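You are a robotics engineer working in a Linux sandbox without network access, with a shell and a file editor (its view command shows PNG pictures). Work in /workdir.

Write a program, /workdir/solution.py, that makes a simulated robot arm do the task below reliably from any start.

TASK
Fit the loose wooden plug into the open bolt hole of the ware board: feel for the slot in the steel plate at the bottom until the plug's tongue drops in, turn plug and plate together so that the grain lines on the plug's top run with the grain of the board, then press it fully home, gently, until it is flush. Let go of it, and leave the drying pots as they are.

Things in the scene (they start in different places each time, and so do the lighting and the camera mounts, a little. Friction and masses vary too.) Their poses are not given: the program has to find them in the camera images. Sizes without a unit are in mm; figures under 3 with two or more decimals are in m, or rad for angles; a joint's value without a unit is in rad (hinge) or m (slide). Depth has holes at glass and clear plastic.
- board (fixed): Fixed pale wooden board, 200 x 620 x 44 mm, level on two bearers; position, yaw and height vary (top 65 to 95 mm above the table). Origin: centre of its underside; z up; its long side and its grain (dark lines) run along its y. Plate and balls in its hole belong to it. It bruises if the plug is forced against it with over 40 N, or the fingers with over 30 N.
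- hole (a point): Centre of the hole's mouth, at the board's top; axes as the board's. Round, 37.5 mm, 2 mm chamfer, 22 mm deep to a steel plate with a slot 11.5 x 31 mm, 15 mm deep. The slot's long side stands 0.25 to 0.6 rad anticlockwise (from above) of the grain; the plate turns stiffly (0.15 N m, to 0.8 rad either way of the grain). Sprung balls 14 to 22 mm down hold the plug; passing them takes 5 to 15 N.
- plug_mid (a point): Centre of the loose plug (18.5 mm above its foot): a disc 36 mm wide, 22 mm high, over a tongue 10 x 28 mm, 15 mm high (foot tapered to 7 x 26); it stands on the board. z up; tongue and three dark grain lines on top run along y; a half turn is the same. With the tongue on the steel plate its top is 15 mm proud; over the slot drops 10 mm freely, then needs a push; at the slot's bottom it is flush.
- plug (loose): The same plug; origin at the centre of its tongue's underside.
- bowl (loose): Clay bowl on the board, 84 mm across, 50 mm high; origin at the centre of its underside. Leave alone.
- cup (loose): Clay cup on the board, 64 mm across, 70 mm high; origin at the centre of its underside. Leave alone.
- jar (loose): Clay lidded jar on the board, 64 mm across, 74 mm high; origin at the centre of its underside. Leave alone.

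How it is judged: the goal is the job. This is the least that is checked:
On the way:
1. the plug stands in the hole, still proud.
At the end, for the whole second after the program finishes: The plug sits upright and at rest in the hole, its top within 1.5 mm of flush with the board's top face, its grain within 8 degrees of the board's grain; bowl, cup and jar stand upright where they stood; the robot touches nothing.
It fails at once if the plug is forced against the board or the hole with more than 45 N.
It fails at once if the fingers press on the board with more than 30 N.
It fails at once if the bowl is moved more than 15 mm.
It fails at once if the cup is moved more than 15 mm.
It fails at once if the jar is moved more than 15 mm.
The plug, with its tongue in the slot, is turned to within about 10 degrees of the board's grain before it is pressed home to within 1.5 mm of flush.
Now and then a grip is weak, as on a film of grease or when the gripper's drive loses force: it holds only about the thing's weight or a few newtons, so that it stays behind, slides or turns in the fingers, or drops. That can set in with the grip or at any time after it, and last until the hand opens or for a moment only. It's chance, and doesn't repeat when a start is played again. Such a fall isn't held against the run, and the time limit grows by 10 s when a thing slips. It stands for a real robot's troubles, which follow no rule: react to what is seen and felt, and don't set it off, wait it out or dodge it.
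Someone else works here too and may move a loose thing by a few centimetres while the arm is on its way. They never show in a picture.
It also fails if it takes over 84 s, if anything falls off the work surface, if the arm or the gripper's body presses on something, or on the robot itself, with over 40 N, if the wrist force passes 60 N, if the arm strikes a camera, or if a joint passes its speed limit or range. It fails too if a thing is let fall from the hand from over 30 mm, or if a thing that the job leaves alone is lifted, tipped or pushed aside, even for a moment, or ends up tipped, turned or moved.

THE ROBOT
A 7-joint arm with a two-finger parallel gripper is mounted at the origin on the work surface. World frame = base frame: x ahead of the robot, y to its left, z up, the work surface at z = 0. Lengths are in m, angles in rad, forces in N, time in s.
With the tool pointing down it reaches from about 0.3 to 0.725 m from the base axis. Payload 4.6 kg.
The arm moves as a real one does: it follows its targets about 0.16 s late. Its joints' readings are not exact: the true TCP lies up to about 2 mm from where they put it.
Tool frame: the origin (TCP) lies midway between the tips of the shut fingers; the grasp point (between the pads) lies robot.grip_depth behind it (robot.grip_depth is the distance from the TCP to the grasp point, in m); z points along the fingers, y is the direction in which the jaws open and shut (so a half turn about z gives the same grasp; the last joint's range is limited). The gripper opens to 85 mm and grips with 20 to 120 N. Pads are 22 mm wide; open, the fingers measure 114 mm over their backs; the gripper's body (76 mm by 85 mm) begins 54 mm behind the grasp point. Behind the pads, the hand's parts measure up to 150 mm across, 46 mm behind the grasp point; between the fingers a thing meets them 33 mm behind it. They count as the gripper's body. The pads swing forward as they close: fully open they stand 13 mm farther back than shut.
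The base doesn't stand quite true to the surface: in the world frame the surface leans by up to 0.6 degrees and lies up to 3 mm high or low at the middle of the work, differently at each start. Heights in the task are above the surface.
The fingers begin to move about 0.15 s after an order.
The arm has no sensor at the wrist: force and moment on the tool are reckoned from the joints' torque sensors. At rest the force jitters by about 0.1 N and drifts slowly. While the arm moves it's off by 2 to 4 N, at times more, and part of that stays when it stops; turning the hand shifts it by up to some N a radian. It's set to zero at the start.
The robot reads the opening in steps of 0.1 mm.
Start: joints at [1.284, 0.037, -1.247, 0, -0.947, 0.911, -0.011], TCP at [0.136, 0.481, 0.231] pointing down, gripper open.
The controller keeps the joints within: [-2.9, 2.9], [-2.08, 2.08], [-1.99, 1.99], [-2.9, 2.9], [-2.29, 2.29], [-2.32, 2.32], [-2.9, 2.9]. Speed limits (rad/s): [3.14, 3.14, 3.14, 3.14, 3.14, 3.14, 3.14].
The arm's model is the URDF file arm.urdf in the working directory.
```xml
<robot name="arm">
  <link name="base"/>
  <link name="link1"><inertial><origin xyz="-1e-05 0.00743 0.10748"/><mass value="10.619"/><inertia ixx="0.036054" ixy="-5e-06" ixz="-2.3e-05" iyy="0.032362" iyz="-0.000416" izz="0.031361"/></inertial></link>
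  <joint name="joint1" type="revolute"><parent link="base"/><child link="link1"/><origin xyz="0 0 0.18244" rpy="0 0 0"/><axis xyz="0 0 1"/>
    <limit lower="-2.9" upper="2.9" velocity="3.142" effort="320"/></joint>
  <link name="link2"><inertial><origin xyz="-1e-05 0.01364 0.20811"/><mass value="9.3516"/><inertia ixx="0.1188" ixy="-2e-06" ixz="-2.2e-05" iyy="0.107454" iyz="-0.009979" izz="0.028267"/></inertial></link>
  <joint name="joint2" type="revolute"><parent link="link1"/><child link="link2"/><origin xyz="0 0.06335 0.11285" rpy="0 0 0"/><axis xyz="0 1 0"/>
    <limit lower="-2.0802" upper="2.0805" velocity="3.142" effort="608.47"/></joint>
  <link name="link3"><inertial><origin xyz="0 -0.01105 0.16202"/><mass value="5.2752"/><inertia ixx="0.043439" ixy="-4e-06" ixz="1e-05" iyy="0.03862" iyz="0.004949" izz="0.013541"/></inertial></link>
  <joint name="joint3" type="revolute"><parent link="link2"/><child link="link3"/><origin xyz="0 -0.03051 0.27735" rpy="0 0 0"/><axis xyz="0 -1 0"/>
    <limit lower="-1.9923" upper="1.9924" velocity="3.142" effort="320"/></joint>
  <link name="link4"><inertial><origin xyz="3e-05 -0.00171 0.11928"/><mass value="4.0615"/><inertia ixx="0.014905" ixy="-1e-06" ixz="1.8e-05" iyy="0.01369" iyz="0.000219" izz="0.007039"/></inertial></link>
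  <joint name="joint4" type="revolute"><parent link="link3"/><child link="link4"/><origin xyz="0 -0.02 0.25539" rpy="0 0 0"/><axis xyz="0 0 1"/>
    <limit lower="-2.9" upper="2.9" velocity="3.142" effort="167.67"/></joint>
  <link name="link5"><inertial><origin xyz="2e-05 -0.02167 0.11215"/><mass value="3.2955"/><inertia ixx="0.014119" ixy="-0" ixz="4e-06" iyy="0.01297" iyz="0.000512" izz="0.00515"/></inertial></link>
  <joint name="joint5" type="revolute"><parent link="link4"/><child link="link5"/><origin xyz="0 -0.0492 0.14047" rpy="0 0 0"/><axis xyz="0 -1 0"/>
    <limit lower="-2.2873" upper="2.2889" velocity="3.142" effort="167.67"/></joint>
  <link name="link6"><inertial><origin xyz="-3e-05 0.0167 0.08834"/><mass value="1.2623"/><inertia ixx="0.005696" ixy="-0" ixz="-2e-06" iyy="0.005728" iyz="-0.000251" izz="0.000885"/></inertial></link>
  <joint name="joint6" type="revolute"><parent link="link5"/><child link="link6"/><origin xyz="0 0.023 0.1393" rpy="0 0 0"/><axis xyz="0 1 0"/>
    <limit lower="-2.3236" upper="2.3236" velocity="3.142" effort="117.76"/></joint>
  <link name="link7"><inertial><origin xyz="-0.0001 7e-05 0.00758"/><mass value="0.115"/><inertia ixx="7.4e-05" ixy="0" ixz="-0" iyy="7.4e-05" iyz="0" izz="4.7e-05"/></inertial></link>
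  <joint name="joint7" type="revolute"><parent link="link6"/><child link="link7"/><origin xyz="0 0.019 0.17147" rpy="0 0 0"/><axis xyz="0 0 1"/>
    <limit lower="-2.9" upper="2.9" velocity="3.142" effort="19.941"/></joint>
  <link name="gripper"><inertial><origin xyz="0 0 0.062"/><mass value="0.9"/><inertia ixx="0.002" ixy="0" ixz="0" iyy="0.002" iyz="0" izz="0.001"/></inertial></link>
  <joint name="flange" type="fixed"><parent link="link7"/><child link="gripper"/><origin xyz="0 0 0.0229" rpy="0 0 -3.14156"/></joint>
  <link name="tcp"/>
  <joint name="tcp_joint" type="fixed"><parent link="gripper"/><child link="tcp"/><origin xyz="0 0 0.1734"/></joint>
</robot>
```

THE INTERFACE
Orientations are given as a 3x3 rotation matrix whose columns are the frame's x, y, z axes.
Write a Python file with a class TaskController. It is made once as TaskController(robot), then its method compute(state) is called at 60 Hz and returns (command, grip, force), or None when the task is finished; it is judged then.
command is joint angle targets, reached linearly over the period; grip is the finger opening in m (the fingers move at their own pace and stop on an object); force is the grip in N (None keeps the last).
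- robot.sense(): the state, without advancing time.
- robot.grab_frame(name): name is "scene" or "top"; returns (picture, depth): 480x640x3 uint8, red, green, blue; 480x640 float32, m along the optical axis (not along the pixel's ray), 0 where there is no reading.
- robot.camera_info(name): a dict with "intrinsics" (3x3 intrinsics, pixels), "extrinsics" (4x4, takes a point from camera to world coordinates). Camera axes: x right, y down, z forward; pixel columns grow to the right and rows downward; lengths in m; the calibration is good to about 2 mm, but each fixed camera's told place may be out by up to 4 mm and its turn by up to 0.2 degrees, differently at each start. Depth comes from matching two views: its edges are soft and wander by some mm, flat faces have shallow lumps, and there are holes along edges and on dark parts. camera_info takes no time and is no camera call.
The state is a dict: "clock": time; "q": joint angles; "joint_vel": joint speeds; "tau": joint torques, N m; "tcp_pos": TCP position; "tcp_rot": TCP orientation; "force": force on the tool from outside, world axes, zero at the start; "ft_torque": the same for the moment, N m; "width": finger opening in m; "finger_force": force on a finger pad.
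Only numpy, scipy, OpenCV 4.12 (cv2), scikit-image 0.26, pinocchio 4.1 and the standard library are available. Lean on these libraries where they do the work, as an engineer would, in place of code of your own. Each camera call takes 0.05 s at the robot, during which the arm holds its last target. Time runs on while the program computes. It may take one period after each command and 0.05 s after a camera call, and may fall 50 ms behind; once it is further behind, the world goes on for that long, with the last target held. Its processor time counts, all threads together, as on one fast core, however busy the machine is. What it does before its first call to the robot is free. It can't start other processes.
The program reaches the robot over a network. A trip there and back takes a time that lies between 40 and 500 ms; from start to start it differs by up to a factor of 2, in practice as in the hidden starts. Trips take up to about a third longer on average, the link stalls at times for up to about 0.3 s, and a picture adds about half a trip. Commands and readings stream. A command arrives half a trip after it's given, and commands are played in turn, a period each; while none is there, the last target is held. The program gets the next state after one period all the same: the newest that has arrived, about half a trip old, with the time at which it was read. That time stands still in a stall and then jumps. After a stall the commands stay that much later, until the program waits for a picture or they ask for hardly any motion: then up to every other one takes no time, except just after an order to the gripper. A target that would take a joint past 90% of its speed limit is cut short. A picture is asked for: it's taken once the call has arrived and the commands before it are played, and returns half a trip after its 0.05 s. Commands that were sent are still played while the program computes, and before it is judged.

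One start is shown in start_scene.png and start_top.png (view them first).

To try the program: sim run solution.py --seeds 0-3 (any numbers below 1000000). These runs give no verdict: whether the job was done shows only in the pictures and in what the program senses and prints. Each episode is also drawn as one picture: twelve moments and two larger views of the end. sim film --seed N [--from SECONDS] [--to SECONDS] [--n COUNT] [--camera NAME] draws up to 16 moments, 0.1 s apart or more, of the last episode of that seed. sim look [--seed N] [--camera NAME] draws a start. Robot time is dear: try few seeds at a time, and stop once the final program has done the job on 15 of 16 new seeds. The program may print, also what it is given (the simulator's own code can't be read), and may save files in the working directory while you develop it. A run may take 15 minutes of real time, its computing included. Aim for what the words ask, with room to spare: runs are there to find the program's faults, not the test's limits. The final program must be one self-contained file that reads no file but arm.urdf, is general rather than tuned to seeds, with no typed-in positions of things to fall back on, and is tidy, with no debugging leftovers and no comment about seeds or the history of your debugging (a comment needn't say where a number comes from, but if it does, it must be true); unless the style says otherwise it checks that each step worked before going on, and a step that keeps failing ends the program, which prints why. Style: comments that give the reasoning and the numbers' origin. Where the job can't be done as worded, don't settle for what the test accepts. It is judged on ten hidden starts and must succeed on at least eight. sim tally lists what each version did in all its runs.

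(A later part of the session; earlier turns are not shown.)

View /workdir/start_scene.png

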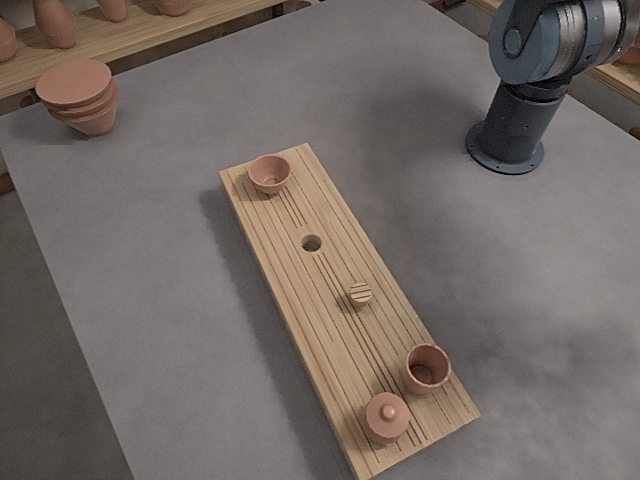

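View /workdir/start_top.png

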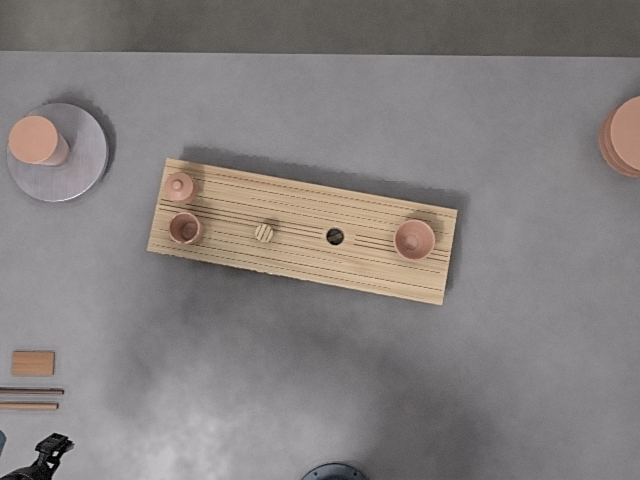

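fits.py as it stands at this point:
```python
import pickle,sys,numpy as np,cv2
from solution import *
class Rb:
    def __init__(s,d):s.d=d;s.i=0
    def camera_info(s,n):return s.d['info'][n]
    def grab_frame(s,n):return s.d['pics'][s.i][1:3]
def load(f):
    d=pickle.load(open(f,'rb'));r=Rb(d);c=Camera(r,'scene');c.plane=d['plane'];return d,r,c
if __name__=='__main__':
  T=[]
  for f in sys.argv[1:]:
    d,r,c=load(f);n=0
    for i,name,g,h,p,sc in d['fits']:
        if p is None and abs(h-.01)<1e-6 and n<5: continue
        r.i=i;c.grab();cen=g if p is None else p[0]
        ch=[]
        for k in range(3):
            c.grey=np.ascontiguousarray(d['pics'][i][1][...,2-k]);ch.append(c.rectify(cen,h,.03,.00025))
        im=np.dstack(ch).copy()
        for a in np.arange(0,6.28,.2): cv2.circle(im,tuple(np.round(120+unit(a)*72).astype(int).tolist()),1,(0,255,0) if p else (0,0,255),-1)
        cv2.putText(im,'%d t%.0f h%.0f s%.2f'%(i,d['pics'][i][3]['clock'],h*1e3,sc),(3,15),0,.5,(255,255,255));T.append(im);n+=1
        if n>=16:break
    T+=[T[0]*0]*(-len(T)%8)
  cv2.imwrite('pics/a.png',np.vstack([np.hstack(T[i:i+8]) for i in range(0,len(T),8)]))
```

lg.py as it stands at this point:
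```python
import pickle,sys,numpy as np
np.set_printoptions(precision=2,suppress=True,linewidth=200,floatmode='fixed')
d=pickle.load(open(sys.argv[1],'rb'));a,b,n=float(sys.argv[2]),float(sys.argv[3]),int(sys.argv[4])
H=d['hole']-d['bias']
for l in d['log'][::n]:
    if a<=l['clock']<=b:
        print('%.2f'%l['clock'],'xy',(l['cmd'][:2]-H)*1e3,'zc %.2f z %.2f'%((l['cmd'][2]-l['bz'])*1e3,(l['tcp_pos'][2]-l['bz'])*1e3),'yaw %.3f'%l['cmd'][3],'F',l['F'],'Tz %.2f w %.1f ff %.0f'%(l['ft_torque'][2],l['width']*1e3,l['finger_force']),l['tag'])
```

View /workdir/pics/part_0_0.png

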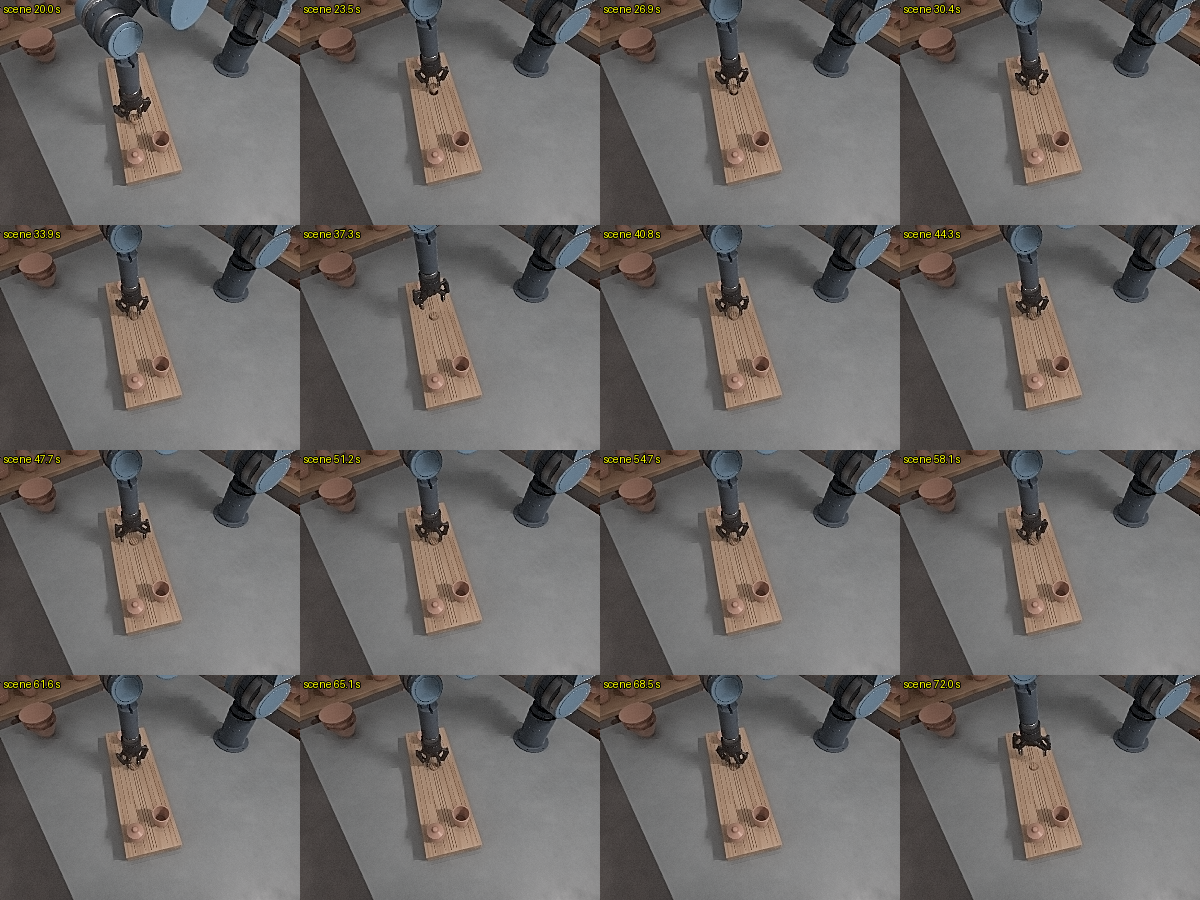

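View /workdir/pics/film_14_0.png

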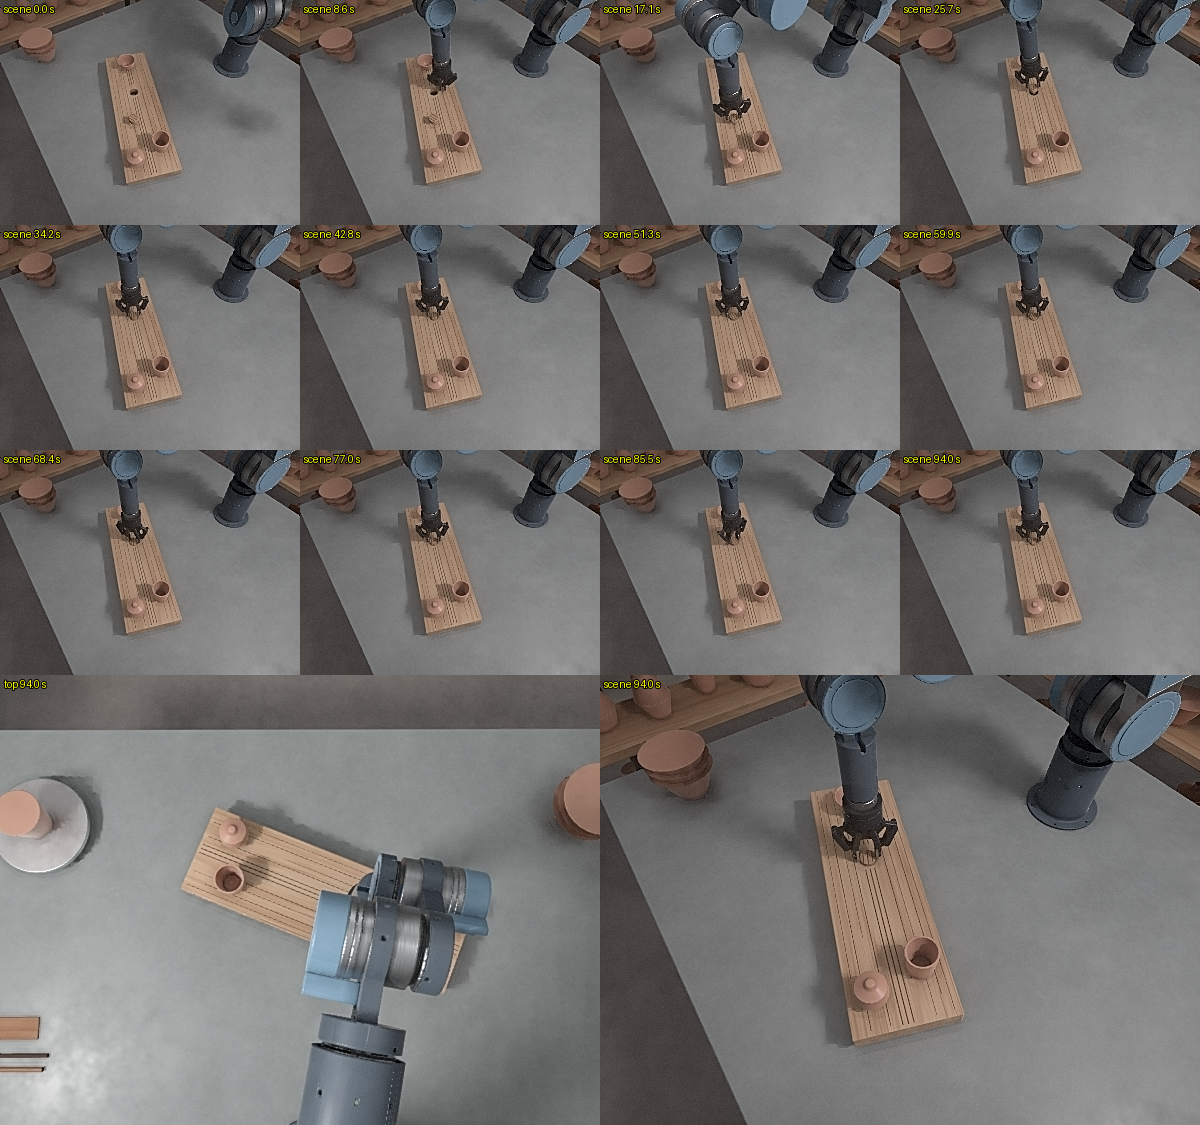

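```bash
cd /workdir; python - <<'E'
import subprocess,cv2,numpy as np
T=[]
for t in (36.0,48.8,72.3):
    subprocess.run(f'sim film --seed 0 --from {t} --to {t+.1} --n 1'.split())
    import glob,os
    f=max(glob.glob('pics/part_*'),key=os.path.getmtime);im=cv2.imread(f);print(f,im.shape)
    h,w=im.shape[:2]; s=h/225 if w/h<1.5 else h/225
    cx,cy=int(133.5*s),int(90*s);r=int(14*s)
    T.append(cv2.resize(im[cy-r:cy+r,cx-r:cx+r],(500,500),interpolation=cv2.INTER_CUBIC))
cv2.imwrite('pics/a.png',np.hstack(T))
E
```

View /workdir/pics/a.png

```text
picture: /workdir/pics/part_1_0.png
picture: /workdir/pics/part_2_0.png
picture: /workdir/pics/part_3_0.png
pics/part_1_0.png (450, 1200, 3)
pics/part_2_0.png (450, 1200, 3)
pics/part_3_0.png (450, 1200, 3)
```

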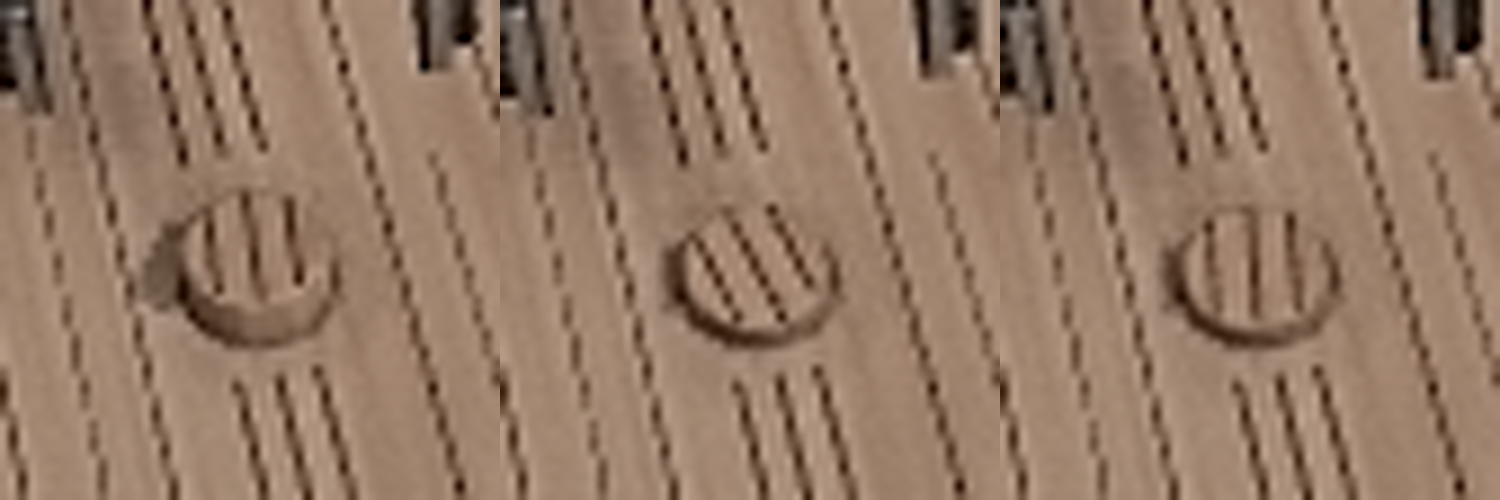

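```bash
cd /workdir; cat > t3.py <<'E'
from fits import *
d,r,c=load('data/run_4403942992.pkl')
for k in (1,2,3):
    im=cv2.imread(f'pics/part_{k}_0.png')[:,:600]
    c.grey=cv2.cvtColor(cv2.resize(im,(640,480),interpolation=cv2.INTER_CUBIC),cv2.COLOR_BGR2GRAY).astype('f')
    p=c.fit_plug(d['hole'],.01,.012,.3);par=c.parallax(d['hole']);s=p.xy-d['hole'];rise=s@par/(par@par)
    print(10+rise*1e3,(s-rise*par)*1e3,c.score)
import glob
for f in sorted(glob.glob('data/run_*')):
    d,r,c=load(f)
    for i,name,g,h,p,sc in d['fits']:
        if p and h<.02:
            par=c.parallax(d['hole']);s=p[0]-d['hole'];rise=s@par/(par@par)
            print(f,i,'depth %.1f parallax %.1f'%(h*1e3,(h+rise)*1e3),np.round((s-rise*par)*1e3,2),round(sc,2))
E
python t3.py
```

```text
3.4737300372105953 [10.27361968 -5.70752049] 0.8830775220142082
5.493746925043966 [ 3.29011112 -1.82782478] 0.6182061179526304
-4.451130198607753 [ 2.01654704 -1.12029488] 0.7355055614944227
data/run_4343798894.pkl 8 depth 10.0 parallax 3.1 [-0.12  0.08] 0.91
data/run_4343798894.pkl 9 depth 10.0 parallax -0.9 [ 0.03 -0.02] 0.83
data/run_4623390177.pkl 7 depth 6.4 parallax 4.4 [ 0.32 -0.2 ] 0.94
data/run_4623390177.pkl 8 depth 0.7 parallax 0.1 [ 0.71 -0.45] 0.85
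data/run_4640360961.pkl 7 depth 14.5 parallax 16.3 [-0.49  0.29] 0.95
data/run_4640360961.pkl 8 depth 3.8 parallax 5.0 [ 0.25 -0.15] 0.96
data/run_4640360961.pkl 9 depth -1.1 parallax 1.1 [ 0.69 -0.4 ] 0.92
data/run_4644302916.pkl 7 depth 5.8 parallax 4.5 [ 0.73 -0.41] 0.91
data/run_4644302916.pkl 8 depth 5.0 parallax 5.1 [ 0.78 -0.44] 0.9
data/run_4644302916.pkl 9 depth 2.0 parallax 0.4 [ 0.63 -0.35] 0.73
```

```bash
cd /workdir; sed -i 's/.01,.012,.3)/.01,.012,.3) if 0 else c.fit_plug(d["hole"]+[.012,-.008],.01,.012,.3)/' t3.py; python t3.py | head -3; python lg.py data/run_4623390177.pkl 25 43 15
```

```text
3.4737300372105953 [10.27361968 -5.70752049] 0.8865303177557241
-3.8295345217059555 [10.2524103  -5.69573759] 0.874838814371589
-2.555346788025389 [10.48589833 -5.82545212] 0.8347457988991855
25.04 xy [ 0.03 -0.62] zc 17.14 z 17.37 yaw -1.462 F [0.11 0.02 0.04] Tz 0.05 w 33.8 ff 30 enter_hole/lower
25.28 xy [ 0.03 -0.62] zc 16.38 z 17.28 yaw -1.462 F [ 0.22  0.16 -0.43] Tz 0.04 w 33.8 ff 30 enter_hole/lower
25.54 xy [ 0.03 -0.62] zc 15.58 z 16.48 yaw -1.462 F [-0.61  0.28  0.20] Tz 0.03 w 33.8 ff 30 enter_hole/lower
25.77 xy [ 0.03 -0.62] zc 14.92 z 15.82 yaw -1.462 F [-0.16  0.32 -0.26] Tz 0.02 w 33.8 ff 30 enter_hole/lower
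26.04 xy [ 0.03 -0.62] zc 14.19 z 15.09 yaw -1.462 F [0.83 0.59 0.20] Tz 0.02 w 33.8 ff 30 enter_hole/lower
26.29 xy [ 0.03 -0.62] zc 13.50 z 14.40 yaw -1.462 F [ 0.32 -0.06 -0.50] Tz 0.05 w 33.8 ff 30 enter_hole/lower
26.53 xy [ 0.03 -0.62] zc 12.84 z 13.74 yaw -1.462 F [-0.03 -0.21 -1.25] Tz 0.10 w 33.8 ff 30 enter_hole/lower
26.78 xy [ 0.03 -0.62] zc 12.12 z 13.02 yaw -1.462 F [-0.59 -1.31 -0.82] Tz 0.13 w 33.8 ff 30 enter_hole/lower
27.03 xy [ 0.03 -0.62] zc 11.49 z 12.39 yaw -1.462 F [-0.42 -0.26  0.27] Tz 0.11 w 33.8 ff 30 enter_hole/lower
27.29 xy [ 0.03 -0.62] zc 10.97 z 11.87 yaw -1.462 F [0.40 2.08 3.20] Tz 0.07 w 33.8 ff 30 enter_hole/lower
27.54 xy [ 0.04 -0.59] zc 10.49 z 11.36 yaw -1.462 F [1.68 3.13 3.84] Tz 0.10 w 33.8 ff 30 enter_hole/lower
27.78 xy [ 0.09 -0.54] zc 9.84 z 10.74 yaw -1.462 F [3.93 3.50 1.44] Tz 0.04 w 33.8 ff 30 enter_hole/lower
28.04 xy [ 0.18 -0.46] zc 9.30 z 10.04 yaw -1.462 F [4.34 4.19 1.07] Tz -0.01 w 33.8 ff 30 enter_hole/lower
28.28 xy [ 0.30 -0.34] zc 9.05 z 9.45 yaw -1.462 F [4.06 4.29 1.41] Tz -0.01 w 33.8 ff 30 seat_and_turn/lower
28.53 xy [ 0.40 -0.23] zc 8.37 z 9.27 yaw -1.462 F [4.28 4.14 1.40] Tz 0.02 w 33.8 ff 30 seat_and_turn/lower
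28.79 xy [ 0.52 -0.13] zc 7.68 z 8.58 yaw -1.462 F [4.68 4.22 1.92] Tz 0.04 w 33.8 ff 30 seat_and_turn/lower
29.03 xy [ 0.63 -0.01] zc 7.02 z 7.92 yaw -1.462 F [3.87 4.40 1.38] Tz -0.01 w 33.8 ff 30 seat_and_turn/lower
29.28 xy [0.69 0.04] zc 6.27 z 7.17 yaw -1.462 F [2.41 1.83 0.76] Tz 0.05 w 33.8 ff 30 seat_and_turn/lower
29.54 xy [0.69 0.04] zc 5.53 z 6.43 yaw -1.462 F [0.89 0.47 1.16] Tz 0.03 w 33.8 ff 30 seat_and_turn/lower
29.79 xy [0.69 0.04] zc 4.88 z 5.78 yaw -1.462 F [1.29 0.27 1.27] Tz 0.01 w 33.8 ff 30 seat_and_turn/lower
30.03 xy [0.69 0.04] zc 4.30 z 5.20 yaw -1.462 F [ 1.59 -0.16  2.01] Tz 0.03 w 33.8 ff 30 seat_and_turn/lower
30.28 xy [0.70 0.04] zc 3.74 z 4.64 yaw -1.462 F [3.49 0.49 2.71] Tz -0.04 w 33.8 ff 30 seat_and_turn/lower
30.54 xy [0.74 0.04] zc 3.23 z 4.13 yaw -1.462 F [ 3.91 -0.39  5.24] Tz -0.03 w 33.8 ff 31 seat_and_turn/lower
30.78 xy [0.81 0.04] zc 2.52 z 3.35 yaw -1.462 F [6.31 1.38 0.06] Tz -0.09 w 33.8 ff 30 seat_and_turn/lower
31.03 xy [0.99 0.06] zc 1.91 z 2.81 yaw -1.462 F [6.38 0.11 0.68] Tz -0.06 w 33.8 ff 30 seat_and_turn/lower
31.29 xy [1.15 0.07] zc 1.19 z 2.05 yaw -1.462 F [6.22 0.53 0.33] Tz -0.07 w 33.8 ff 30 seat_and_turn/lower
31.53 xy [1.31 0.09] zc 1.19 z 1.30 yaw -1.479 F [ 6.45  1.29 -0.09] Tz -0.14 w 33.8 ff 30 seat_and_turn/turn_plug
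31.78 xy [1.41 0.13] zc 1.19 z 0.95 yaw -1.565 F [5.32 1.20 0.02] Tz -0.13 w 33.8 ff 30 seat_and_turn/turn_plug
32.04 xy [1.38 0.14] zc 1.19 z 0.72 yaw -1.652 F [ 0.11  1.20 -0.98] Tz 0.02 w 33.8 ff 30 seat_and_turn/turn_plug
32.28 xy [1.44 0.16] zc 1.19 z 0.74 yaw -1.738 F [ 6.28  0.97 -2.24] Tz 0.09 w 33.8 ff 30 seat_and_turn/turn_plug
32.48 xy [1.47 0.18] zc 1.19 z 0.75 yaw -1.825 F [ 3.41 -0.35 -0.97] Tz 0.22 w 33.8 ff 30 seat_and_turn/turn_plug
32.78 xy [1.49 0.19] zc 1.19 z 0.70 yaw -1.911 F [ 4.51 -0.44 -0.34] Tz 0.17 w 33.8 ff 30 seat_and_turn/turn_plug
33.03 xy [1.50 0.19] zc 1.19 z 0.71 yaw -1.940 F [ 3.93 -0.71  0.04] Tz 0.14 w 33.8 ff 30 seat_and_turn/settle/wait_for
33.28 xy [1.50 0.19] zc 1.19 z 0.70 yaw -1.940 F [ 2.64 -1.73 -0.92] Tz 0.24 w 33.8 ff 30 seat_and_turn/settle/wait_for
33.54 xy [1.50 0.19] zc 1.19 z 0.90 yaw -1.940 F [ 2.51  0.03 -3.54] Tz 0.18 w 33.8 ff 30 seat_and_turn/settle/wait_for
33.78 xy [1.53 0.18] zc 1.19 z 1.06 yaw -1.887 F [ 1.85  0.08 -2.40] Tz 0.18 w 33.8 ff 30 seat_and_turn/settle/wait_for
34.04 xy [1.53 0.18] zc 1.19 z 1.14 yaw -1.887 F [ 1.48  0.95 -1.17] Tz 0.02 w 33.8 ff 30 withdraw/release/slide_fingers
34.29 xy [1.53 0.18] zc 1.19 z 1.13 yaw -1.887 F [ 1.17  1.13 -1.56] Tz 0.03 w 33.8 ff 30 withdraw/release/set_opening/wait_for
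34.47 xy [1.53 0.18] zc 1.19 z 1.14 yaw -1.887 F [ 1.46  1.25 -1.36] Tz 0.02 w 37.9 ff 0 withdraw/release/set_opening/wait_for
34.78 xy [1.53 0.18] zc 1.19 z 1.16 yaw -1.887 F [ 1.10  1.26 -1.63] Tz 0.03 w 72.8 ff 0 withdraw/release/set_opening/wait_for
35.04 xy [1.53 0.18] zc 7.27 z 1.17 yaw -1.887 F [ 1.01  1.10 -1.48] Tz 0.03 w 85.0 ff 0 withdraw/hover/move
35.29 xy [1.53 0.18] zc 42.05 z 3.36 yaw -1.887 F [ 1.89  1.52 -1.25] Tz 0.02 w 85.0 ff 0 withdraw/hover/move
35.53 xy [1.53 0.18] zc 66.29 z 28.31 yaw -1.887 F [ 0.24  1.56 -1.56] Tz 0.01 w 85.0 ff 0 withdraw/hover/move
35.78 xy [1.53 0.18] zc 67.00 z 59.77 yaw -1.952 F [0.88 2.24 0.66] Tz -0.02 w 85.0 ff 0 withdraw/hover/move
36.04 xy [1.53 0.18] zc 67.00 z 66.43 yaw -2.130 F [ 0.33  2.64 -0.80] Tz 0.01 w 85.0 ff 0 withdraw/hover/move
36.28 xy [1.53 0.18] zc 67.00 z 66.75 yaw -2.131 F [ 0.24  2.38 -0.62] Tz 0.00 w 85.0 ff 0 find_plug/look/settle/wait_for
36.88 xy [1.45 0.17] zc 64.82 z 66.98 yaw -2.131 F [ 0.18  1.30 -0.74] Tz 0.11 w 85.0 ff 0 press_home/move
37.13 xy [0.46 0.05] zc 38.54 z 66.71 yaw -2.131 F [ 0.57  1.69 -0.20] Tz 0.05 w 79.5 ff 0 press_home/move
37.39 xy [0.00 0.00] zc 26.44 z 46.84 yaw -2.131 F [ 0.84  2.82 -0.20] Tz -0.04 w 42.2 ff 0 press_home/set_opening/wait_for
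37.63 xy [0.00 0.00] zc 26.44 z 28.52 yaw -2.131 F [1.57 1.13 0.13] Tz 0.06 w 4.3 ff 0 press_home/set_opening/wait_for
37.88 xy [0.00 0.00] zc 13.38 z 26.72 yaw -2.131 F [1.70 1.45 0.27] Tz 0.03 w 0.0 ff 0 press_home/move
38.13 xy [0.00 0.00] zc 9.44 z 18.59 yaw -2.131 F [ 0.65  1.54 -1.09] Tz 0.04 w 0.0 ff 0 press_home/settle/wait_for
38.38 xy [0.00 0.00] zc 9.44 z 9.95 yaw -2.131 F [ 0.11  2.14 -0.34] Tz 0.07 w 0.0 ff 0 press_home/settle/wait_for
38.63 xy [0.00 0.00] zc 9.44 z 9.56 yaw -2.131 F [ 0.20  1.92 -0.03] Tz 0.08 w 0.0 ff 0 press_home/tare/wait
38.89 xy [0.00 0.00] zc 8.25 z 9.45 yaw -2.131 F [0.11 0.43 0.21] Tz 0.05 w 0.0 ff 0 press_home/lower
39.12 xy [0.00 0.00] zc 7.40 z 8.60 yaw -2.131 F [ 0.33  0.65 -0.59] Tz 0.02 w 0.0 ff 0 press_home/lower
39.38 xy [0.00 0.00] zc 6.49 z 7.69 yaw -2.131 F [ 0.26 -0.74 -0.29] Tz 0.11 w 0.0 ff 0 press_home/lower
39.64 xy [0.00 0.00] zc 5.56 z 6.74 yaw -2.131 F [ 0.15 -0.83 -0.91] Tz 0.12 w 0.0 ff 0 press_home/lower
39.89 xy [0.00 0.00] zc 4.62 z 5.82 yaw -2.131 F [-0.01  0.23 -1.28] Tz 0.07 w 0.0 ff 0 press_home/lower
40.13 xy [0.00 0.00] zc 3.73 z 4.93 yaw -2.131 F [-0.12 -0.25 -1.01] Tz 0.11 w 0.0 ff 0 press_home/lower
40.38 xy [0.00 0.00] zc 3.02 z 4.22 yaw -2.131 F [ 0.95 -0.55  2.32] Tz 0.07 w 0.0 ff 2 press_home/lower
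40.63 xy [0.00 0.00] zc 2.19 z 3.39 yaw -2.131 F [-0.20  0.37  2.91] Tz 0.07 w 0.0 ff 2 press_home/lower
40.88 xy [0.00 0.00] zc 1.24 z 2.44 yaw -2.131 F [0.22 1.17 2.67] Tz 0.01 w 0.0 ff 2 press_home/lower
41.14 xy [0.00 0.00] zc 0.28 z 1.44 yaw -2.131 F [ 0.99 -0.06  1.42] Tz 0.08 w 0.0 ff 1 press_home/lower
41.38 xy [0.00 0.00] zc -0.67 z 0.53 yaw -2.131 F [0.89 0.21 0.67] Tz 0.05 w 0.0 ff 1 press_home/lower
41.64 xy [0.00 0.00] zc -0.90 z -0.05 yaw -2.131 F [-1.11 -0.90  8.23] Tz 0.05 w 0.0 ff 5 press_home/lower
41.89 xy [0.00 0.00] zc -0.90 z -0.07 yaw -2.131 F [-3.06 -0.88 14.07] Tz 0.07 w 0.0 ff 8 press_home/lower
42.14 xy [0.00 0.00] zc -0.90 z -0.08 yaw -2.131 F [-3.29 -0.48 14.27] Tz 0.07 w 0.0 ff 8 press_home/lower
42.39 xy [0.00 0.00] zc 5.03 z -0.07 yaw -2.131 F [-3.15 -0.43 14.40] Tz 0.07 w 0.0 ff 7 withdraw/hover/move
42.63 xy [0.00 0.00] zc 39.77 z 0.81 yaw -2.131 F [ 0.63 -0.12 -0.92] Tz 0.05 w 0.0 ff 0 withdraw/hover/move
42.89 xy [0.00 0.00] zc 65.84 z 29.13 yaw -2.131 F [ 0.26 -0.49 -0.57] Tz 0.16 w 0.0 ff 0 withdraw/hover/move
```

```bash
cd /workdir; cat > t4.py <<'E'
from fits import *
import glob
rows=[]
for f in sorted(glob.glob('data/run_*')):
    d,r,c=load(f);i,name,g,h,p,sc=d['fits'][-1]
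    if not p or h>.02: continue
    T=[]
    for k,hh in((1,-.002),(i,0)):
        ch=[]
        for j in range(3):
            c.grey=np.ascontiguousarray(d['pics'][k][1][...,2-j]);ch.append(c.rectify(d['hole'],hh,.026,.000125))
        im=np.dstack(ch).copy()
        if k==i:
            r.i=i;c.grab();q=c.fit_plug(d['hole'],0,.004,.3);o=(q.xy-d['hole']);print(o*1e3)
        for a in np.arange(0,6.28,.15): cv2.circle(im,tuple(np.round(208+unit(a)*150).astype(int).tolist()),1,(0,255,0),-1)
        T.append(im)
    rows.append(np.vstack(T))
cv2.imwrite('pics/a.png',np.hstack(rows[-5:]))
E
python t4.py
```

View /workdir/pics/a.png

```text
[0.5  0.25]
[ 0.75 -0.25]
[ 0.25 -1.25]
[ 0.5 -0.5]
```

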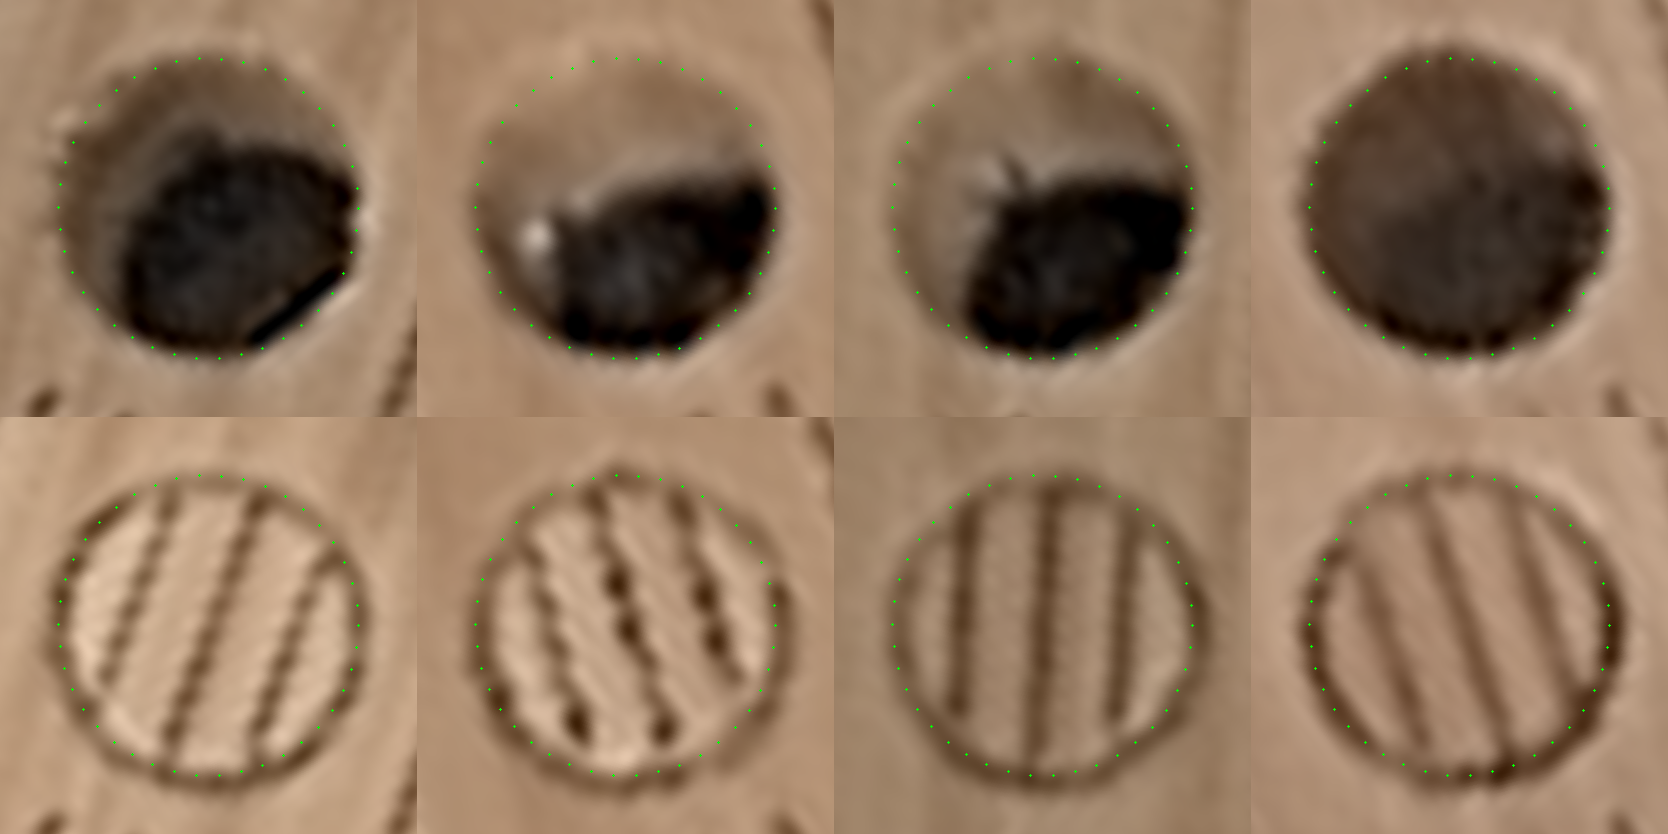

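```bash
cd /workdir; cat > t5.py <<'E'
from fits import *
import glob
np.set_printoptions(precision=2,suppress=True,linewidth=200,floatmode='fixed')
for f in sorted(glob.glob('data/run_*')):
    d,r,c=load(f);out=[]
    for i,name,g,h,p,sc in d['fits'][:9]:
        if p and h>.02:
            r.i=i;c.grab();out.append((c.height_at(p[0])-h)*1e3)
    print(f,np.array(out))
    i,name,g,h,p,sc=d['fits'][-1]
    if not p or h>.02: continue
    r.i=i;c.grab()
    x,y=grid(.024,.00025);k=-np.exp(-.5*((np.hypot(x,y)-.0188)/.001)**2);m=abs(np.hypot(x,y)-.0188)<.003;k=(k-k[m].mean())*m
    ring=d['hole']+peak(correlate(c.rectify(d['hole'],0,.027,.00025),k),.00025)[1]
    r.i=1;c.grab();g0=c.grey.copy();o=[]
    for gam in(1,2.2):
        c.grey=(g0/160)**gam*160;o.append((c.fit_hole(d['hole'])-ring)*1e3)
    print('   hole-ring',*o)
E
python t5.py
```

```text
data/run_4343798894.pkl [ 0.09 -0.20 -0.07 -0.65 -0.48 -0.53 -2.49]
   hole-ring [ 0.00 -1.00] [ 0.25 -0.75]
data/run_4403942992.pkl [-0.48  1.06  0.11  0.09  0.07]
data/run_4623390177.pkl [ 0.55  0.49  0.17 -0.45  0.86 -0.81]
   hole-ring [-0.75 -1.00] [-0.25 -0.50]
data/run_4640360961.pkl [-1.04 -2.06 -0.96 -2.18 -1.71 -2.67]
   hole-ring [-0.75 -1.00] [-0.50 -0.50]
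data/run_4644302916.pkl [-0.46  0.15 -0.37  0.35  0.20 -1.12]
   hole-ring [-0.50 -0.50] [-0.25  0.00]
```

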